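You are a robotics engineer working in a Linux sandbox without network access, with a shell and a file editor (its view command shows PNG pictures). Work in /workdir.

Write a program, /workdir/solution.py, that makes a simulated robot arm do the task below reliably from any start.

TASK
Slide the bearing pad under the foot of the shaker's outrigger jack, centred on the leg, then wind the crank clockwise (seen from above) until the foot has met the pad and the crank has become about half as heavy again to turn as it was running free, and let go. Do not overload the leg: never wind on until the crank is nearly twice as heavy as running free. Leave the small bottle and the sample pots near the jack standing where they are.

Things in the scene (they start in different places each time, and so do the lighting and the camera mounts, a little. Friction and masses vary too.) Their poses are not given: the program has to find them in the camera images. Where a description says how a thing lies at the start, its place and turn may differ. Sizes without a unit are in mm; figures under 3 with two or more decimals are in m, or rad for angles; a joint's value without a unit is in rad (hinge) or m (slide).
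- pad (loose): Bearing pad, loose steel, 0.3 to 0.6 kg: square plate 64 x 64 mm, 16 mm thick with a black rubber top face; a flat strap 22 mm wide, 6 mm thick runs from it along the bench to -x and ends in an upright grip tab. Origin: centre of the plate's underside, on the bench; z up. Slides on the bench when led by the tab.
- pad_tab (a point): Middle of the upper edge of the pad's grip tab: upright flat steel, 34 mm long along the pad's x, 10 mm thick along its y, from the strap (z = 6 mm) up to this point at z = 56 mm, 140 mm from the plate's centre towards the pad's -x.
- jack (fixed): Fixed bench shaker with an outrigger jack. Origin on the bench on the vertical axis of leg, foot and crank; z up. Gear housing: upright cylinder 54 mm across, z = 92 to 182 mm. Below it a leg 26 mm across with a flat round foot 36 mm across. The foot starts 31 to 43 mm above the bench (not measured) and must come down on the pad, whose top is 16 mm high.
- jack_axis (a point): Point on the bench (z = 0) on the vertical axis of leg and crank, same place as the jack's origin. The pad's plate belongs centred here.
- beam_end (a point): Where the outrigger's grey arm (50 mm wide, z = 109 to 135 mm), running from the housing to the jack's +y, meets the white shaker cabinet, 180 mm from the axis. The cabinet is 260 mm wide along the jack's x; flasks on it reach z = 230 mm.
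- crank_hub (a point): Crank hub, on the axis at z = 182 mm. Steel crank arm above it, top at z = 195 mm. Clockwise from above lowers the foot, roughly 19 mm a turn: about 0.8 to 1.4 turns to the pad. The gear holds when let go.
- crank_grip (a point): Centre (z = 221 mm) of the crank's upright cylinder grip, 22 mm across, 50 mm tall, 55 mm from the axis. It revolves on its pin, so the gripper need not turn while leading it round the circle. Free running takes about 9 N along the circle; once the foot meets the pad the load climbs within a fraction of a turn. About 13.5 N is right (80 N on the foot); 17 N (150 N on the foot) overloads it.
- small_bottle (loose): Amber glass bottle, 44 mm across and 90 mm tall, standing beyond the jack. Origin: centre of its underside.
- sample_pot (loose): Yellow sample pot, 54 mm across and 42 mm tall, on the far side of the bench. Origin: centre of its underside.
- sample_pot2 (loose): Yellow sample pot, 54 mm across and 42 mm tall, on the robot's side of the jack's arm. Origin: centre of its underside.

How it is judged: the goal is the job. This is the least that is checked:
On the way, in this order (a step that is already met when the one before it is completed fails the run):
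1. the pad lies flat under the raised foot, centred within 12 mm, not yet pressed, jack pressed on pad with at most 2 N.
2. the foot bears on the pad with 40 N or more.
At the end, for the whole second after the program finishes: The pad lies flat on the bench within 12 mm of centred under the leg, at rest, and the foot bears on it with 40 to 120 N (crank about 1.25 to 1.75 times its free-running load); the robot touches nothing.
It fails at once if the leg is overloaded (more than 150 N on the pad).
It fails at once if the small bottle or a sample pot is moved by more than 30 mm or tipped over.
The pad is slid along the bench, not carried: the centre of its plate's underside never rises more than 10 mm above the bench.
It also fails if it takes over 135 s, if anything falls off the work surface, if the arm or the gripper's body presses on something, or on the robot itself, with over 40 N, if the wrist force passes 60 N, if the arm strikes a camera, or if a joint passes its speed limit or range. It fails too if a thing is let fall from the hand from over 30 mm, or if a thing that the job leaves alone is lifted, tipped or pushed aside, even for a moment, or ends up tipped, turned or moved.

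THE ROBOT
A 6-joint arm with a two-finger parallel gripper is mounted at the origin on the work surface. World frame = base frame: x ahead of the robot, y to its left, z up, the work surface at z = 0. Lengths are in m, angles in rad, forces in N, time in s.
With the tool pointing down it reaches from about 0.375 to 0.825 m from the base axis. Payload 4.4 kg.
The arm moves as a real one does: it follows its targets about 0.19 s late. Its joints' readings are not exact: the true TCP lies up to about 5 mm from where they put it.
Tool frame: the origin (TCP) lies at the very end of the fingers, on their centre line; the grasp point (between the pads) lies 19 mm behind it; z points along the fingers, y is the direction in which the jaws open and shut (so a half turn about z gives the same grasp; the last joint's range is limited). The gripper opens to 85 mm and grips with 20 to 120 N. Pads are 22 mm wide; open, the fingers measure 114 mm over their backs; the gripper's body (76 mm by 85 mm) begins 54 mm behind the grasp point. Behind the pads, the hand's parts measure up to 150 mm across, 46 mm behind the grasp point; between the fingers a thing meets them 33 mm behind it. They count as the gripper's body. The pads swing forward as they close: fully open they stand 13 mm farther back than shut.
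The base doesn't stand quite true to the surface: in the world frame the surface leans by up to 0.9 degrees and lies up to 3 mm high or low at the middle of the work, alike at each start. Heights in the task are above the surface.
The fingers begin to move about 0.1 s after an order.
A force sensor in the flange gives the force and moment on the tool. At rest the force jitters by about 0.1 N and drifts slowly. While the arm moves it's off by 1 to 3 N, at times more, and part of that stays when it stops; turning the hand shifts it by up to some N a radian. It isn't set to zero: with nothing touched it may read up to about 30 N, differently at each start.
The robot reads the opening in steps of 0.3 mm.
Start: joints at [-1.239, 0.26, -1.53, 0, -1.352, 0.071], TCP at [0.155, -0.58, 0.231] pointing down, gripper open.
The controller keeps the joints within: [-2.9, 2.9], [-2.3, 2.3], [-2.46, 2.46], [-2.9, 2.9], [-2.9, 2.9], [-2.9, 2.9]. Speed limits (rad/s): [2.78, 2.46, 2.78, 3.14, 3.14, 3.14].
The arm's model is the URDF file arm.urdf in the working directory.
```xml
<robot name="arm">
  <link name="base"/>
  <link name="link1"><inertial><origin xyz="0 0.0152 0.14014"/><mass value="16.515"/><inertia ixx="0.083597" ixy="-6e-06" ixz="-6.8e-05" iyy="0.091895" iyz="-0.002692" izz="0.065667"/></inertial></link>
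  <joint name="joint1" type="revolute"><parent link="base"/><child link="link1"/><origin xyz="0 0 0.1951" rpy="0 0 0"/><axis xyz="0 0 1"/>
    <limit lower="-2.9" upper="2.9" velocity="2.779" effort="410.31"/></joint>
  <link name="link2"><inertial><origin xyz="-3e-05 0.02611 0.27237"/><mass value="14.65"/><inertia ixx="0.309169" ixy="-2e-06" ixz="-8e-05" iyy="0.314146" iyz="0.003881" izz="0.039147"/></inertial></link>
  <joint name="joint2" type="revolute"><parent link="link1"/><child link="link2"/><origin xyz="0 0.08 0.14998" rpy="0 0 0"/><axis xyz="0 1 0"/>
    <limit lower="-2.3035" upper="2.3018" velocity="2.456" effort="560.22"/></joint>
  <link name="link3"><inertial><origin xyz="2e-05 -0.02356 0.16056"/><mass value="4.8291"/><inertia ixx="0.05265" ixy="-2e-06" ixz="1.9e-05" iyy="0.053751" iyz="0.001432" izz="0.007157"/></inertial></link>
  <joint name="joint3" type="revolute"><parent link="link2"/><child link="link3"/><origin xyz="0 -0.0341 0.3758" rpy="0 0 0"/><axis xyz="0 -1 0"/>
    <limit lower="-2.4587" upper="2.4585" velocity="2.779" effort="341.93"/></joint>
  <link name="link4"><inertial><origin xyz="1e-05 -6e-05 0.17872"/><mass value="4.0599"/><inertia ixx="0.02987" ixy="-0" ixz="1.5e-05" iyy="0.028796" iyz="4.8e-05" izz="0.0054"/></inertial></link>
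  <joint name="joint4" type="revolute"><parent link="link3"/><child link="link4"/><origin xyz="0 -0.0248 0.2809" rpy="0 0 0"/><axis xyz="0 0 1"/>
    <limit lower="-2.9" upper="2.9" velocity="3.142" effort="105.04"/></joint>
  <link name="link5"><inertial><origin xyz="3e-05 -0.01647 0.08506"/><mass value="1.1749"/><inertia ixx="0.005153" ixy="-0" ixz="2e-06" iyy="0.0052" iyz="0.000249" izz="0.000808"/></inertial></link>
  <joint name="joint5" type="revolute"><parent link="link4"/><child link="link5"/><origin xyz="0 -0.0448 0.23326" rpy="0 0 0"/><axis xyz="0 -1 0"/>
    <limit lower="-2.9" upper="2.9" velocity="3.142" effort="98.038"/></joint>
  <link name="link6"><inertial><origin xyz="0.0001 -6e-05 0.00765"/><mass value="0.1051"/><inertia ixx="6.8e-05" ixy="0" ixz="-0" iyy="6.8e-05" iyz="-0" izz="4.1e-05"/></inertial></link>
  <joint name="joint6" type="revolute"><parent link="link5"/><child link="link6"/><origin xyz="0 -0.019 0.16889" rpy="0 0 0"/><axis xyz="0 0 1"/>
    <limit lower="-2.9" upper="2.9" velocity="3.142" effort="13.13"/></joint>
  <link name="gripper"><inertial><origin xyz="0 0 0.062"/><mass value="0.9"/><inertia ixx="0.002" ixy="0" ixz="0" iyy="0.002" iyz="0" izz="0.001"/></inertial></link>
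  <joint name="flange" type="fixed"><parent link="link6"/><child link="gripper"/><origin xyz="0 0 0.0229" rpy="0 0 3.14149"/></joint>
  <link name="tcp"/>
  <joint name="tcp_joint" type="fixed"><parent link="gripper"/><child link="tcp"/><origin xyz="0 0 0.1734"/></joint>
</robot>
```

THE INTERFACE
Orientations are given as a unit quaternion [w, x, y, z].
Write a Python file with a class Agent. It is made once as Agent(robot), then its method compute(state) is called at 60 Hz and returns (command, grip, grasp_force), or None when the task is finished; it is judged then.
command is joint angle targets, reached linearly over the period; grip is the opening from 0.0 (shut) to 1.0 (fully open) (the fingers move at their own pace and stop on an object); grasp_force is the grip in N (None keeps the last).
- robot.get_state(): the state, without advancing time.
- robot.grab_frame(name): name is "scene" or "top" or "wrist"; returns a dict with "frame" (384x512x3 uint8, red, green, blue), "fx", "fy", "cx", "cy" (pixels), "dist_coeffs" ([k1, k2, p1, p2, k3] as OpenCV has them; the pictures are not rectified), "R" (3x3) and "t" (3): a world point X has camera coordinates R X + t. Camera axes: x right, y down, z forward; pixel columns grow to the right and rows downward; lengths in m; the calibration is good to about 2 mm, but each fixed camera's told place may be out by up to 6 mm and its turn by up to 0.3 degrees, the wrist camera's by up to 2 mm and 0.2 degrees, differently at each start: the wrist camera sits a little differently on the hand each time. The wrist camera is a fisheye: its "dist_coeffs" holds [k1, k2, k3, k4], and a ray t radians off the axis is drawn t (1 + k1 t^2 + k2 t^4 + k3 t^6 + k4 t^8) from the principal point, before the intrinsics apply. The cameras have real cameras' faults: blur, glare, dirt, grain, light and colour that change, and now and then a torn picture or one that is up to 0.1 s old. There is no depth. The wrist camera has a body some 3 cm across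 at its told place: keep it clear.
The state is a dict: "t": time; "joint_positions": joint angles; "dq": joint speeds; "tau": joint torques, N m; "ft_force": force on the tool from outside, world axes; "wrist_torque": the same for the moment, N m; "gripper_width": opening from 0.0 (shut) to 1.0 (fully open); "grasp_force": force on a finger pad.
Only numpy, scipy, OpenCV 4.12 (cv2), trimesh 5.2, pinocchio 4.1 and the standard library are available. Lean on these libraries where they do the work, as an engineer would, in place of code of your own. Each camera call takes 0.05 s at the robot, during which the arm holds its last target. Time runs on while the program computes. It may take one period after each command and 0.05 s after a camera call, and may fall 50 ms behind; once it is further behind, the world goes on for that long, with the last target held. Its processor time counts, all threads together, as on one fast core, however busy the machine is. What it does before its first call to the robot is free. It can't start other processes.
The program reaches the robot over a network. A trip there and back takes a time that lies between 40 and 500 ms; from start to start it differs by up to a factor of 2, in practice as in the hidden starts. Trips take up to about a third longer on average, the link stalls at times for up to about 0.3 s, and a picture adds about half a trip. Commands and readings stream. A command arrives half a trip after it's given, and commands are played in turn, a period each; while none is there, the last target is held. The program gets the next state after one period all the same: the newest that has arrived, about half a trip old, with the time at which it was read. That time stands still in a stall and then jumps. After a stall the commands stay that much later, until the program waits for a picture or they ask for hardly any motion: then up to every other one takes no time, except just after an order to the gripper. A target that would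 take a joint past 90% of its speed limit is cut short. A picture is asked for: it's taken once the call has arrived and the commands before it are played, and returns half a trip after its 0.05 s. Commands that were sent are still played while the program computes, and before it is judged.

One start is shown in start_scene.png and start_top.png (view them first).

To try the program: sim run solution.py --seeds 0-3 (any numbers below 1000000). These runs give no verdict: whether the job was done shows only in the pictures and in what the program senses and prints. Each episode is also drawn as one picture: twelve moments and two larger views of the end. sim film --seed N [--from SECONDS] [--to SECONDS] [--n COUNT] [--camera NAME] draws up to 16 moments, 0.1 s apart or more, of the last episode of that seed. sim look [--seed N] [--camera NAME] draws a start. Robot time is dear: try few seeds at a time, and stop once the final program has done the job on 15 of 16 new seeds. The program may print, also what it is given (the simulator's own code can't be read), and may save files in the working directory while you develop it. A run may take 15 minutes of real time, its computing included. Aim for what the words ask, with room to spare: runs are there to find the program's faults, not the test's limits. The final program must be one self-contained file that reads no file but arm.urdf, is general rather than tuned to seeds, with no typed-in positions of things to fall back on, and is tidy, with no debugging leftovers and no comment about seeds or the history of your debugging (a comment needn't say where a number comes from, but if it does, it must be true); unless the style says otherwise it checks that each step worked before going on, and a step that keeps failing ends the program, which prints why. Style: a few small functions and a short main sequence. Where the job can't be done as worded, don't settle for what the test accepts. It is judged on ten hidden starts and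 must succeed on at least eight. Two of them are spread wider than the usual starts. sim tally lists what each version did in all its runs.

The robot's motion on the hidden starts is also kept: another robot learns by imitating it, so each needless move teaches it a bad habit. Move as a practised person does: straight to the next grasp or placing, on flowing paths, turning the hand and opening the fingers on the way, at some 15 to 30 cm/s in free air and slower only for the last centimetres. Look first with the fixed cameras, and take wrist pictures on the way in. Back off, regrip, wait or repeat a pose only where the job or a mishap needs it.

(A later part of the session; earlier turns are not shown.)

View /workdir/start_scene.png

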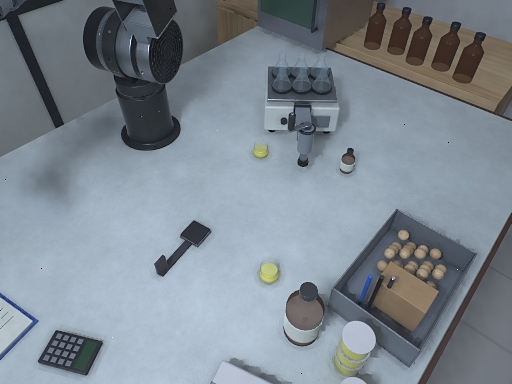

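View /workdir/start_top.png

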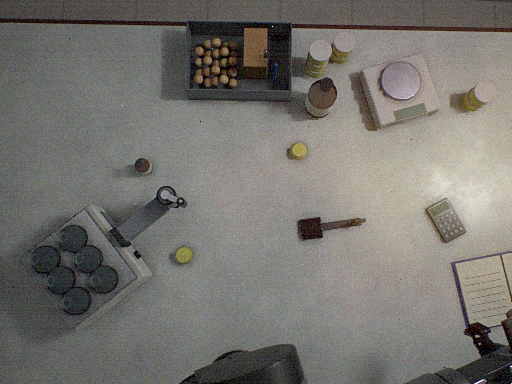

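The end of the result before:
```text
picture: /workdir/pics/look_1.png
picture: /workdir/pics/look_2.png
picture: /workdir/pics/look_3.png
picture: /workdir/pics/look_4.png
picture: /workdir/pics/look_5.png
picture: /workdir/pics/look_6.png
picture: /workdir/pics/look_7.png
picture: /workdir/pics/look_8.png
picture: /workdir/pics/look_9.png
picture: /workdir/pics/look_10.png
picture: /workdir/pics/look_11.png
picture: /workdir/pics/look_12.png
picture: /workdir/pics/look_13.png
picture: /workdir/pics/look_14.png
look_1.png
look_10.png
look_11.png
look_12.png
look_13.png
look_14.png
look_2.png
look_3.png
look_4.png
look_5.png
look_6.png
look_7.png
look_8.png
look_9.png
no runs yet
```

```bash
cd /workdir; mkdir -p dev; python -c "
import cv2,numpy as np
I=[cv2.imread(f'pics/look_{i}.png') for i in range(1,15)]
print([i.shape for i in I])
cv2.imwrite('dev/a.png',np.vstack([np.hstack(I[0:6:2]),np.hstack(I[6:12:2])]))
cv2.imwrite('dev/b.png',np.vstack([np.hstack(I[1:6:2]),np.hstack(I[7:12:2])]))
"
```

View /workdir/dev/a.png

View /workdir/dev/b.png

View /workdir/pics/look_13.png

```text
[(384, 512, 3), (384, 512, 3), (384, 512, 3), (384, 512, 3), (384, 512, 3), (384, 512, 3), (384, 512, 3), (384, 512, 3), (384, 512, 3), (384, 512, 3), (384, 512, 3), (384, 512, 3), (384, 512, 3), (384, 512, 3)]
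```

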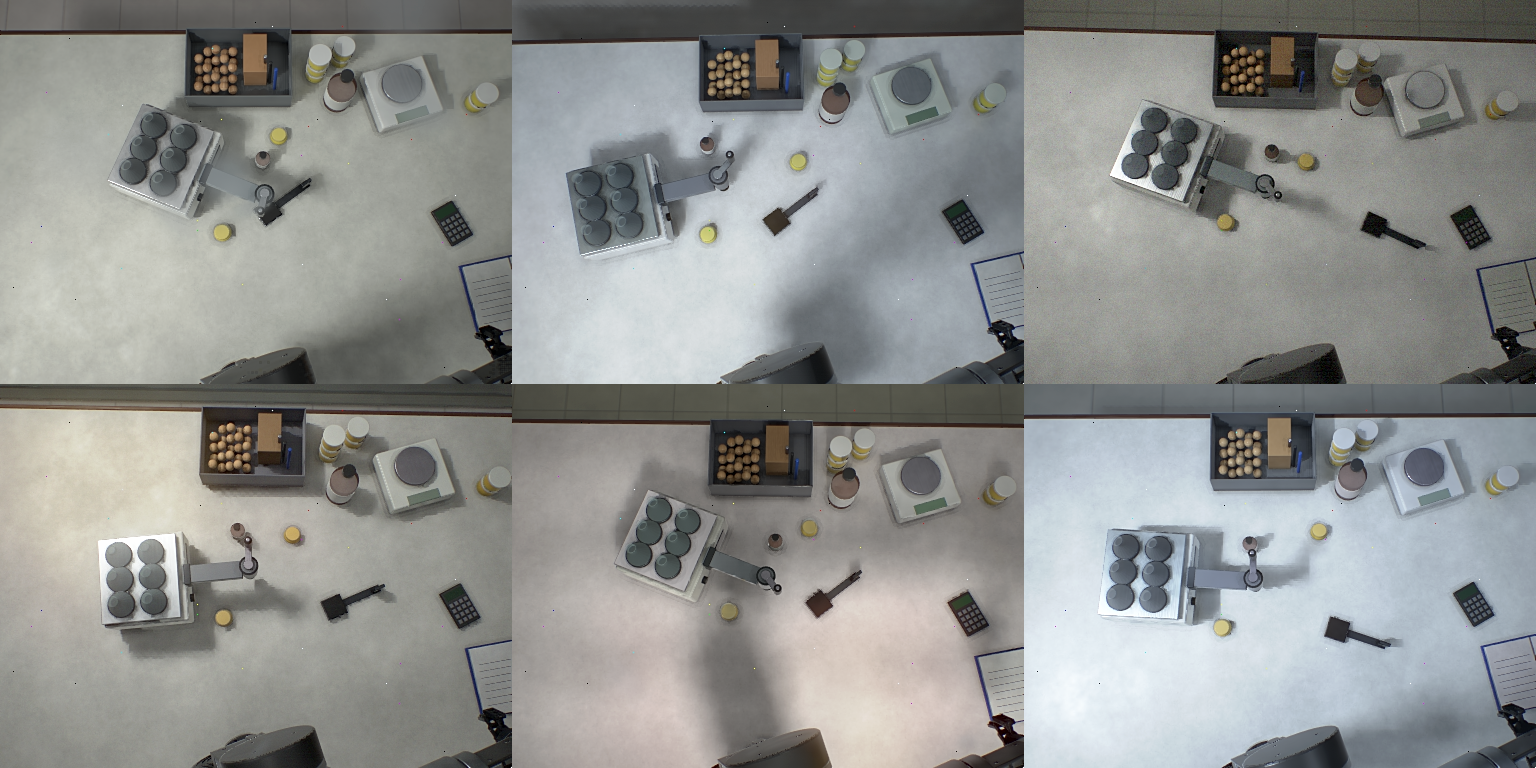

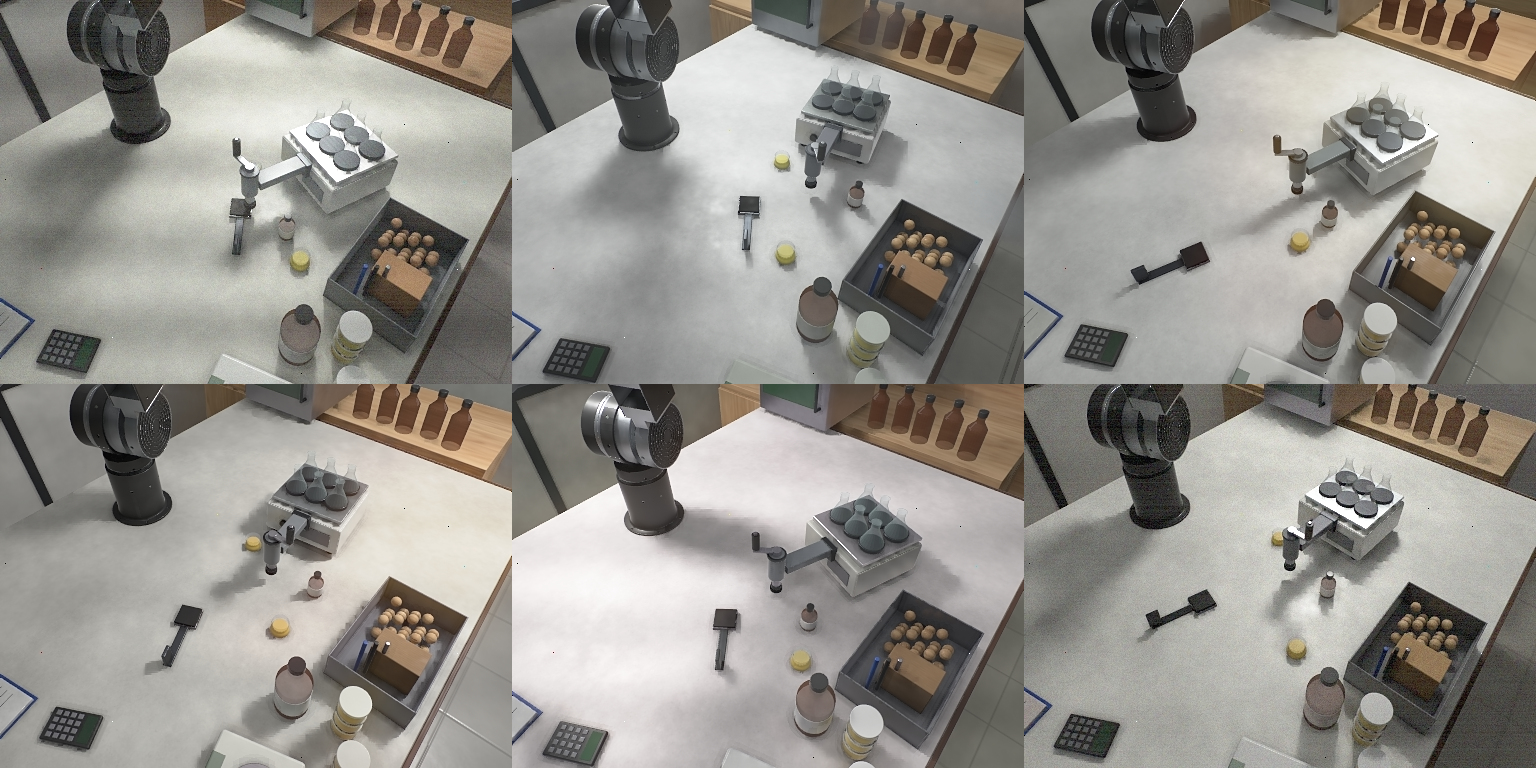

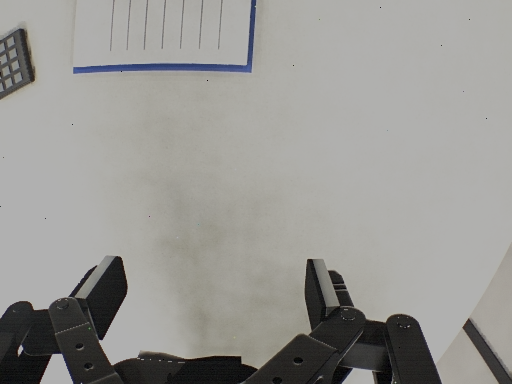

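```bash
cd /workdir; mkdir -p dev/data; cat > dev/cap.py <<'E'
import pickle,time,os,numpy as np
class Agent:
    def __init__(s,robot):
        s.r=robot
    def compute(s,st):
        d={'st':st,'f':[]}
        for n in ['top','scene','top','scene','wrist']:
            f=s.r.grab_frame(n); d['f'].append((n,f)); print(n,s.r.get_state()['t'])
        k=len(os.listdir('dev/data'))
        pickle.dump(d,open(f'dev/data/cap_{int(time.time()*1000)}.pkl','wb'))
        for n,f in d['f'][2:]: print(n,{k:v for k,v in f.items() if k!='frame'}, -np.array(f['R']).T@f['t'])
        print(st, os.getcwd())
        return None
E
sim run dev/cap.py --seeds 0; ls dev/data pics; cat arm.urdf | head -5
```

```text
seed 0: ran (3.7 s)
  peaks (forces smoothed over 0.04 s; joint_speed as a share of its limit): {'wrist_N': 0.03, 'joint_speed': 0.0}
  printed:
    top 0.3333
    scene 0.85
    top 1.2917
    scene 1.7917
    wrist 2.2167
    top {'fx': 472.0, 'fy': 472.0, 'cx': 259.41999999999996, 'cy': 197.34, 'dist_coeffs': array([0., 0., 0., 0., 0.]), 'R': array([[-0.00727357, -0.99989387,  0.01262336],
           [-0.98727542,  0.00517527, -0.15893541],
           [ 0.15885321, -0.01361876, -0.98720828]]), 't': array([-0.03708434,  0.57854096,  1.34577161])} [ 0.35712939 -0.02174677  1.42097564]
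    scene {'fx': 394.952, 'fy': 394.952, 'cx': 253.036, 'cy': 173.66, 'dist_coeffs': array([0., 0., 0., 0., 0.]), 'R': array([[ 0.77410994,  0.63297589, -0.00976308],
           [ 0.46132176, -0.57460927, -0.6760225 ],
           [-0.4335159 ,  0.51881182, -0.7368163 ]]), 't': array([-0.4084989 , -0.17220339,  1.44445758])} [ 1.02185956 -0.58978137  0.94389833]
    wrist {'fx': 335.44000000000005, 'fy': 335.20000000000005, 'cx': 255.5, 'cy': 191.5, 'dist_coeffs': array([-0.012,  0.   ,  0.   ,  0.   ]), 'R': array([[-9.66048090e-01, -2.58362158e-01,  2.87674943e-04],
           [-2.44187960e-01,  9.13411611e-01,  3.25655444e-01],
           [-8.43998090e-02,  3.14528573e-01, -9.45488471e-01]]), 't': array([-0.02129347,  0.52456197,  0.57464466])} [ 0.1560211  -0.66538459  0.37249957]
    {'t': 0.0, 'joint_positions': array([-1.23883428e+00,  2.60499081e-01, -1.53039325e+00,  8.52676640e-05,
           -1.35169796e+00,  7.12287340e-02]), 'dq': array([ 1.41801905e-03, -6.74470224e-04, -2.97796068e-03, -8.77267983e-04,
           -1.80661126e-03,  2.80862842e-05]), 'tau': array([ 6.55598425e-01, -5.73176828e+01,  4.64779901e+01, -1.27891471e+00,
           -3.53322827e-02,  3.13438795e-03]), 'ft_force': array([  7.50144424,  14.20163669, -23.77395299]), 'wrist_torque': array([ 0.48678055, -0.02693168,  0.13853413]), 'grasp_force': 0.0, 'gripper_width': 0.9986416861826697} /workdir
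1 run
dev/data:
cap_1799214361855.pkl

pics:
look_1.png
look_10.png
look_11.png
look_12.png
look_13.png
look_14.png
look_2.png
look_3.png
look_4.png
look_5.png
look_6.png
look_7.png
look_8.png
look_9.png
<robot name="arm">
  <link name="base"/>
  <link name="link1"><inertial><origin xyz="0 0.0152 0.14014"/><mass value="16.515"/><inertia ixx="0.083597" ixy="-6e-06" ixz="-6.8e-05" iyy="0.091895" iyz="-0.002692" izz="0.065667"/></inertial></link>
  <joint name="joint1" type="revolute"><parent link="base"/><child link="link1"/><origin xyz="0 0 0.1951" rpy="0 0 0"/><axis xyz="0 0 1"/>
    <limit lower="-2.9" upper="2.9" velocity="2.779" effort="410.31"/></joint>
```

```bash
cd /workdir; cat > dev/cap.py <<'E'
import pickle,time,os,numpy as np
class Agent:
    def __init__(s,robot):
        s.r=robot
    def compute(s,st):
        d={'st':st,'f':[]}
        for n in ['top','scene']:
            f=s.r.grab_frame(n); d['f'].append((n,f))
        print(s.r.get_state()['t'])
        pickle.dump(d,open(f'dev/data/cap_{int(time.time()*1000)}.pkl','wb'))
        return None
E
mv dev/data/cap_* dev/data/s0.pkl
for s in $(seq 1 15); do sim run dev/cap.py --seeds $s | sed -n '1p;4p' | tr '\n' ' '; echo; mv dev/data/cap_* dev/data/s$s.pkl; done
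python -c "
import pickle,numpy as np,pinocchio as pin,cv2
np.set_printoptions(precision=4,suppress=True)
d=pickle.load(open('dev/data/s0.pkl','rb'))
m=pin.buildModelFromUrdf('arm.urdf');D=m.createData();pin.framesForwardKinematics(m,D,d['st']['joint_positions']);T=D.oMf[m.getFrameId('tcp')];print(T)
f=d['f'][-1][1];print(T.rotation.T@f['R'].T, T.rotation.T@(-f['R'].T@f['t']-T.translation))
I=[dict(pickle.load(open(f'dev/data/s{i}.pkl','rb'))['f']) for i in range(16)]
for n in ['top','scene']:
  cv2.imwrite(f'dev/{n}.png',np.vstack([np.hstack([I[4+r*4+c][n]['frame'][:,:,::-1] for c in range(4)]) for r in range(3)]))
"
```

View /workdir/dev/top.png

View /workdir/dev/scene.png

```text
seed 1: ran (2.3 s)     0.85 
seed 2: ran (2.16 s)     0.725 
seed 3: ran (2.65 s)     1.15 
seed 4: ran (2.73 s)     1.1167 
seed 5: ran (2.61 s)     1.125 
seed 6: ran (2.15 s)     0.7333 
seed 7: ran (2.54 s)     1.0667 
seed 8: ran (2.33 s)     0.875 
seed 9: ran (2.29 s)     0.8667 
seed 10: ran (2.72 s)     1.225 
seed 11: ran (2.39 s)     0.9083 
seed 12: ran (2.08 s)     0.6 
seed 13: ran (2.59 s)     1.1 
seed 14: ran (2.63 s)     1.0583 
seed 15: ran (2.71 s)     1.1583 
  R =
     0.25787     -0.96618 -0.000246442
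   -0.966179     -0.25787  0.000970291
 -0.00100102 -1.21023e-05    -0.999999
  p =  0.154607 -0.579431  0.230753

[[ 0.0005 -0.9458 -0.3247]
 [ 1.      0.0004  0.0004]
 [-0.0003 -0.3247  0.9458]] [ 0.0833  0.0208 -0.1418]
```

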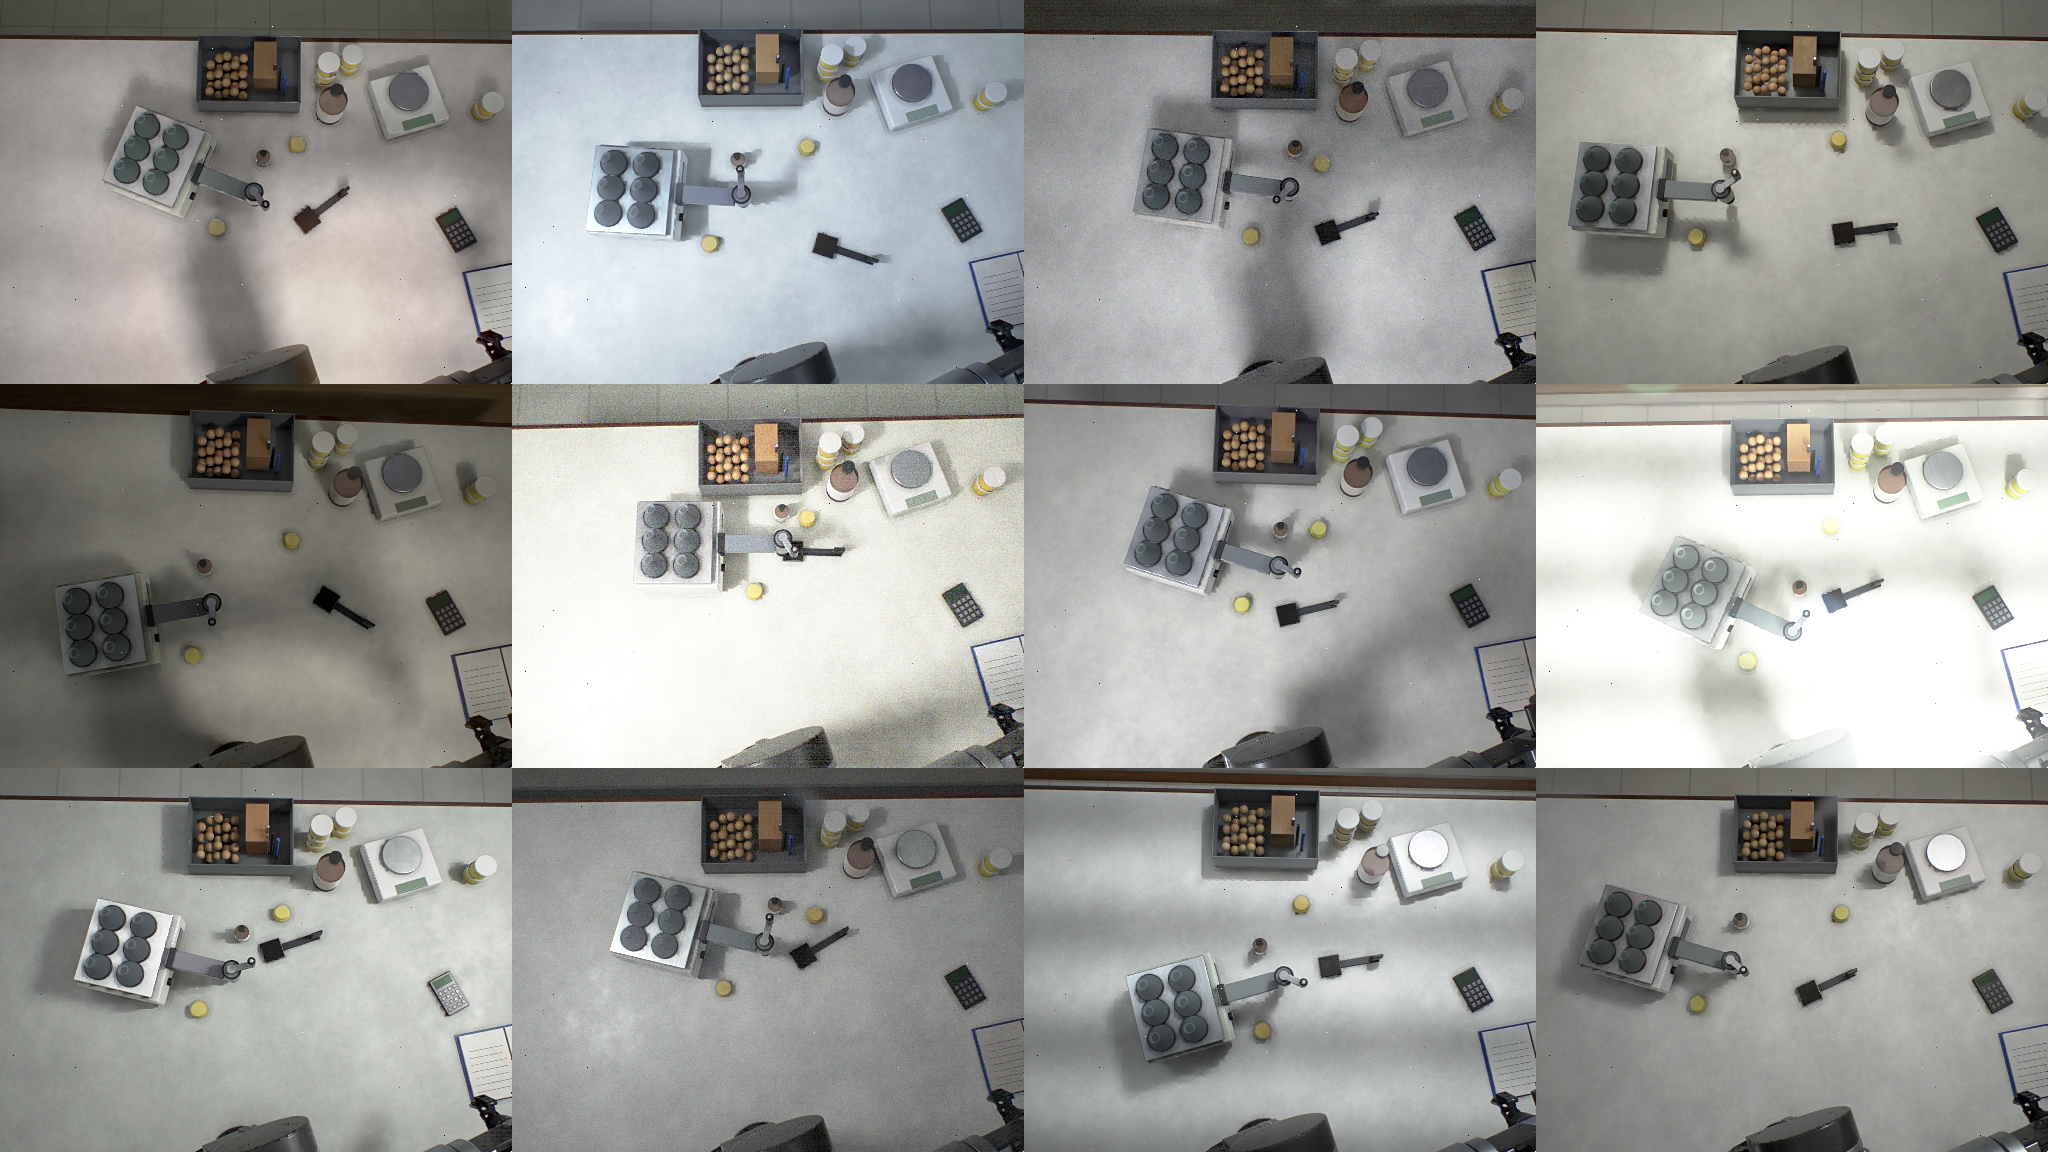

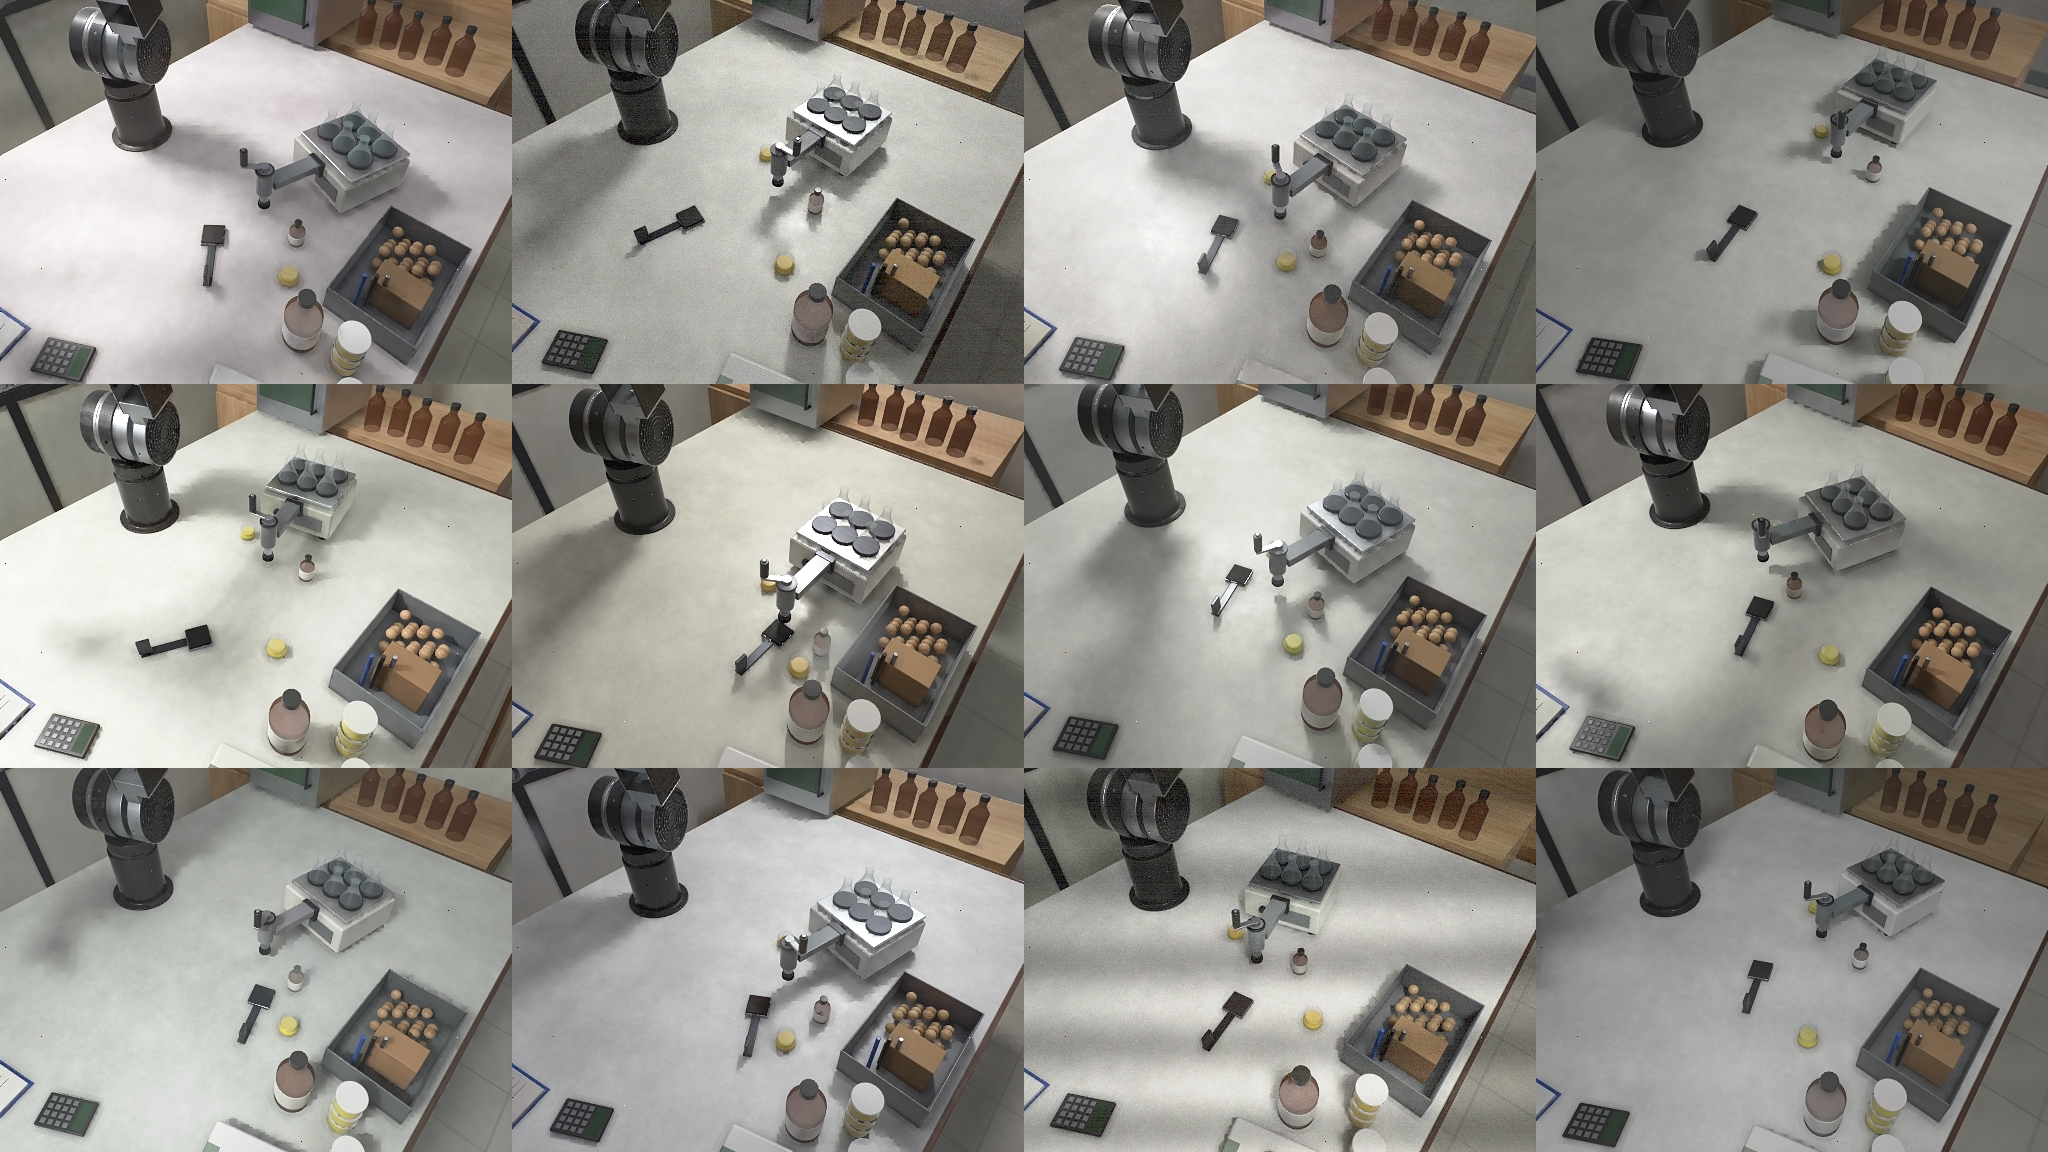

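```bash
cd /workdir; python -c "
import pickle,numpy as np,cv2
L=lambda i:dict(pickle.load(open(f'dev/data/s{i}.pkl','rb'))['f'])
rows=[]
for i,(a,b) in {4:((200,180),(310,165)),12:((180,190),(310,150)),11:((220,220),(270,150))}.items():
  d=L(i);r=[]
  for n,(u,v) in (('top',a),('scene',b)):
    r.append(cv2.resize(d[n]['frame'][v-60:v+60,u-100:u+100,::-1],None,fx=4.5,fy=4.5,interpolation=cv2.INTER_CUBIC))
  rows.append(np.hstack(r))
cv2.imwrite('dev/a.png',np.vstack(rows))
def bp(f,u,v,z):
  c=-f['R'].T@f['t'];r=f['R'].T@[(u-f['cx'])/f['fx'],(v-f['cy'])/f['fy'],1];return c+r*(z-c[2])/r[2]
f=L(4)['top'];print(bp(f,254,192,.185),bp(f,265,205,.245),bp(f,307,219,.016),bp(f,345,189,.05))
for i in range(16): print(L(i)['top']['dist_coeffs'],L(i)['top']['fx'],-L(i)['top']['R'].T@L(i)['top']['t'],-L(i)['scene']['R'].T@L(i)['scene']['t'])
"
```

View /workdir/dev/a.png

```text
[ 0.56976633 -0.0058158   0.185     ] [ 0.52520845 -0.03544924  0.245     ] [ 0.51871746 -0.16607257  0.016     ] [ 0.60666258 -0.27743804  0.05      ]
[0. 0. 0. 0. 0.] 472.0 [ 0.35712939 -0.02174677  1.42097564] [ 1.02185956 -0.58978137  0.94389833]
[0. 0. 0. 0. 0.] 472.0 [ 0.33973158 -0.01093755  1.44200454] [ 1.02445624 -0.61162543  0.90575315]
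[0. 0. 0. 0. 0.] 472.0 [0.35118763 0.00607607 1.44706409] [ 1.04109427 -0.58378544  0.92950015]
[0. 0. 0. 0. 0.] 472.0 [ 0.36422234 -0.01071126  1.44809627] [ 1.04032511 -0.59921084  0.93095258]
[0. 0. 0. 0. 0.] 472.0 [ 0.34080544 -0.02400154  1.44553507] [ 1.03789391 -0.57413351  0.93032336]
[0. 0. 0. 0. 0.] 472.0 [3.49638432e-01 8.03994633e-04 1.43288258e+00] [ 1.02811885 -0.60214449  0.92987779]
[0. 0. 0. 0. 0.] 472.0 [ 0.37681783 -0.02516586  1.43544398] [ 1.02348384 -0.5956635   0.93649668]
[0. 0. 0. 0. 0.] 472.0 [ 0.33644599 -0.02054369  1.4261445 ] [ 1.0159084  -0.60740032  0.90508839]
[0. 0. 0. 0. 0.] 472.0 [ 0.37166258 -0.00252149  1.43762091] [ 1.05496334 -0.59100788  0.90437897]
[0. 0. 0. 0. 0.] 472.0 [ 0.35012151 -0.01158064  1.44665069] [ 1.02926446 -0.58306067  0.91649987]
[0. 0. 0. 0. 0.] 472.0 [ 0.37659098 -0.02053981  1.45220756] [ 1.02493463 -0.58505434  0.92794346]
[0. 0. 0. 0. 0.] 472.0 [ 0.3467476  -0.01896121  1.45261408] [ 1.01651874 -0.57353165  0.92877559]
[0. 0. 0. 0. 0.] 472.0 [ 0.35928401 -0.00439949  1.43501261] [ 1.02834333 -0.58404857  0.93948901]
[0. 0. 0. 0. 0.] 472.0 [ 0.37405268 -0.0137223   1.44849807] [ 1.04597159 -0.58878318  0.93315708]
[0. 0. 0. 0. 0.] 472.0 [ 0.37087301 -0.0113921   1.43932752] [ 1.04052687 -0.60026341  0.92312031]
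[0. 0. 0. 0. 0.] 472.0 [ 0.34717727 -0.00693303  1.4472105 ] [ 1.02367429 -0.61479616  0.91569767]
```

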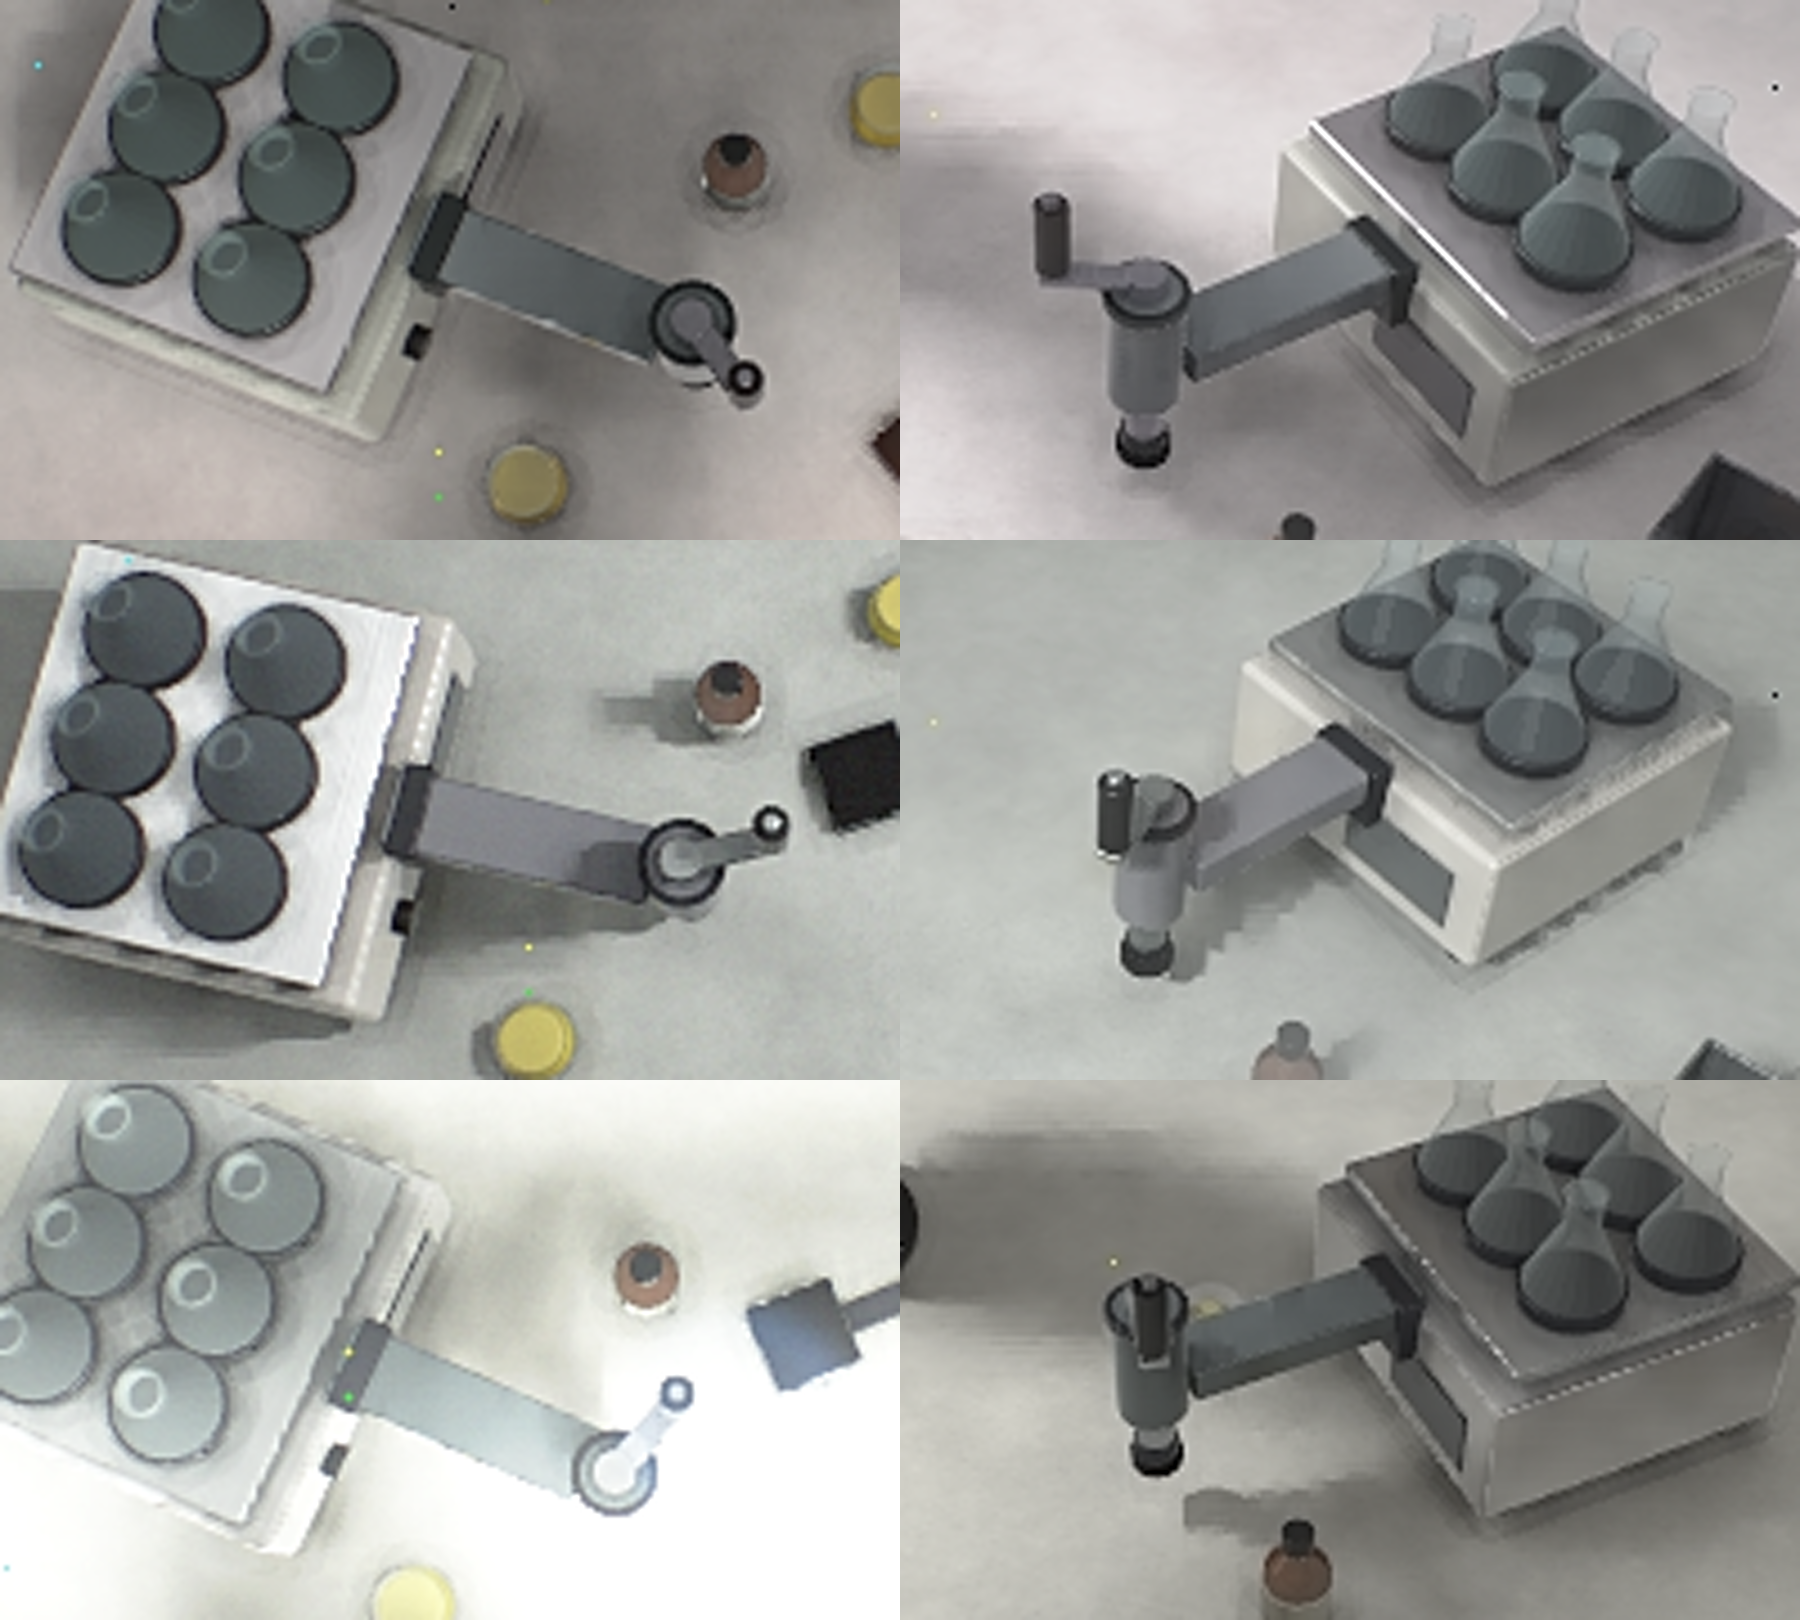

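```bash
cd /workdir; cat > dev/geo.py <<'E'
import pickle,numpy as np,cv2
np.set_printoptions(precision=4,suppress=True)
L=lambda i:dict(pickle.load(open(f'dev/data/s{i}.pkl','rb'))['f'])
def ray(f,u,v):
  r=f['R'].T@[(u-f['cx'])/f['fx'],(v-f['cy'])/f['fy'],1];return -f['R'].T@f['t'],r/np.linalg.norm(r)
def tri(rs):
  A=sum(np.eye(3)-np.outer(r,r) for c,r in rs);b=sum((np.eye(3)-np.outer(r,r))@c for c,r in rs);return np.linalg.solve(A,b)
d=L(12)
T=lambda x,y:ray(d['top'],80+(x+.5)/4.5-.5,130+(y-540+.5)/4.5-.5)
S=lambda x,y:ray(d['scene'],210+(x-900+.5)/4.5-.5,90+(y-540+.5)/4.5-.5)
ring=tri([T(682,861),S(1157,808)]);print(ring)
for a,b in [((287,661),(1535,728)),((256,773),(1460,670)),((225,880),(1388,618)),((145,631),(1627,678)),((113,740),(1550,625)),((81,849),(1480,575)),((410,810),(1360,752))]:
  p=tri([T(*a),S(*b)]);c,r=T(*a);print(p-ring+[0,0,.182])
E
python dev/geo.py
cat > dev/wcap.py <<'E'
import pickle,numpy as np,pinocchio as pin
m=pin.buildModelFromUrdf('arm.urdf');D=m.createData();F=m.getFrameId('tcp')
def ik(p,yaw,tilt,q):
    T=pin.SE3(pin.rpy.rpyToMatrix(np.pi,tilt,yaw),np.array(p,float))
    for i in range(100):
        pin.framesForwardKinematics(m,D,q);e=pin.log6(D.oMf[F].actInv(T)).vector
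        q=q+.3*np.linalg.solve(pin.computeFrameJacobian(m,D,q,F),e)
    return q
class Agent:
    def __init__(s,r): s.r=r;s.g=None
    def run(s,q):
        out=[]
        for p,yaw,tilt in [((.605,-.275,.15),-.92,0),((.57,-.15,.22),-1.57,.6),((.55,-.07,.29),-1.57,0)]:
            q1=ik(p,yaw,tilt,q);print(q1)
            for k in range(150):
                u=min(1,k/120);yield q+(q1-q)*(10*u**3-15*u**4+6*u**5),1.,None
            q=q1;out.append(s.r.grab_frame('wrist'))
        pickle.dump(out,open('dev/data/w4.pkl','wb'))
    def compute(s,st):
        s.g=s.g or s.run(st['joint_positions'])
        return next(s.g,None)
E
sim run dev/wcap.py --seeds 4; python -c "
import pickle,cv2,numpy as np
o=pickle.load(open('dev/data/w4.pkl','rb'));I=[cv2.resize(f['frame'][:,:,::-1],None,fx=2,fy=2,interpolation=cv2.INTER_CUBIC) for f in o]
cv2.imwrite('dev/a.png',np.vstack([np.hstack(I[:2]),np.hstack([I[2],I[2]*0])]))"
```

View /workdir/dev/a.png

```text
[0.5456 0.0417 0.17  ]
[0.127 0.247 0.155]
[0.0565 0.2631 0.1564]
[-0.0115  0.2774  0.1585]
[0.1465 0.3367 0.1517]
[0.0765 0.3521 0.1526]
[0.0082 0.3673 0.1543]
[0.0386 0.1725 0.132 ]
seed 4: ran (11.12 s)
  peaks (forces smoothed over 0.04 s; joint_speed as a share of its limit): {'wrist_N': 0.89, 'joint_speed': 0.29}
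  printed:
    [-3.62330890e-01  4.85353198e-01 -1.40657313e+00 -1.04600385e-16
     -1.24966633e+00  5.57771764e-01]
    [-0.50728704  0.49871619 -1.31378861  0.51725961 -1.64001296  1.01669042]
    [-4.95006791e-02  1.13436883e-01 -1.58073645e+00  1.93599578e-16
     -1.44741932e+00  1.52060197e+00]
seed 4 drawn, picture: /workdir/pics/film_17_4.png
1 run
```

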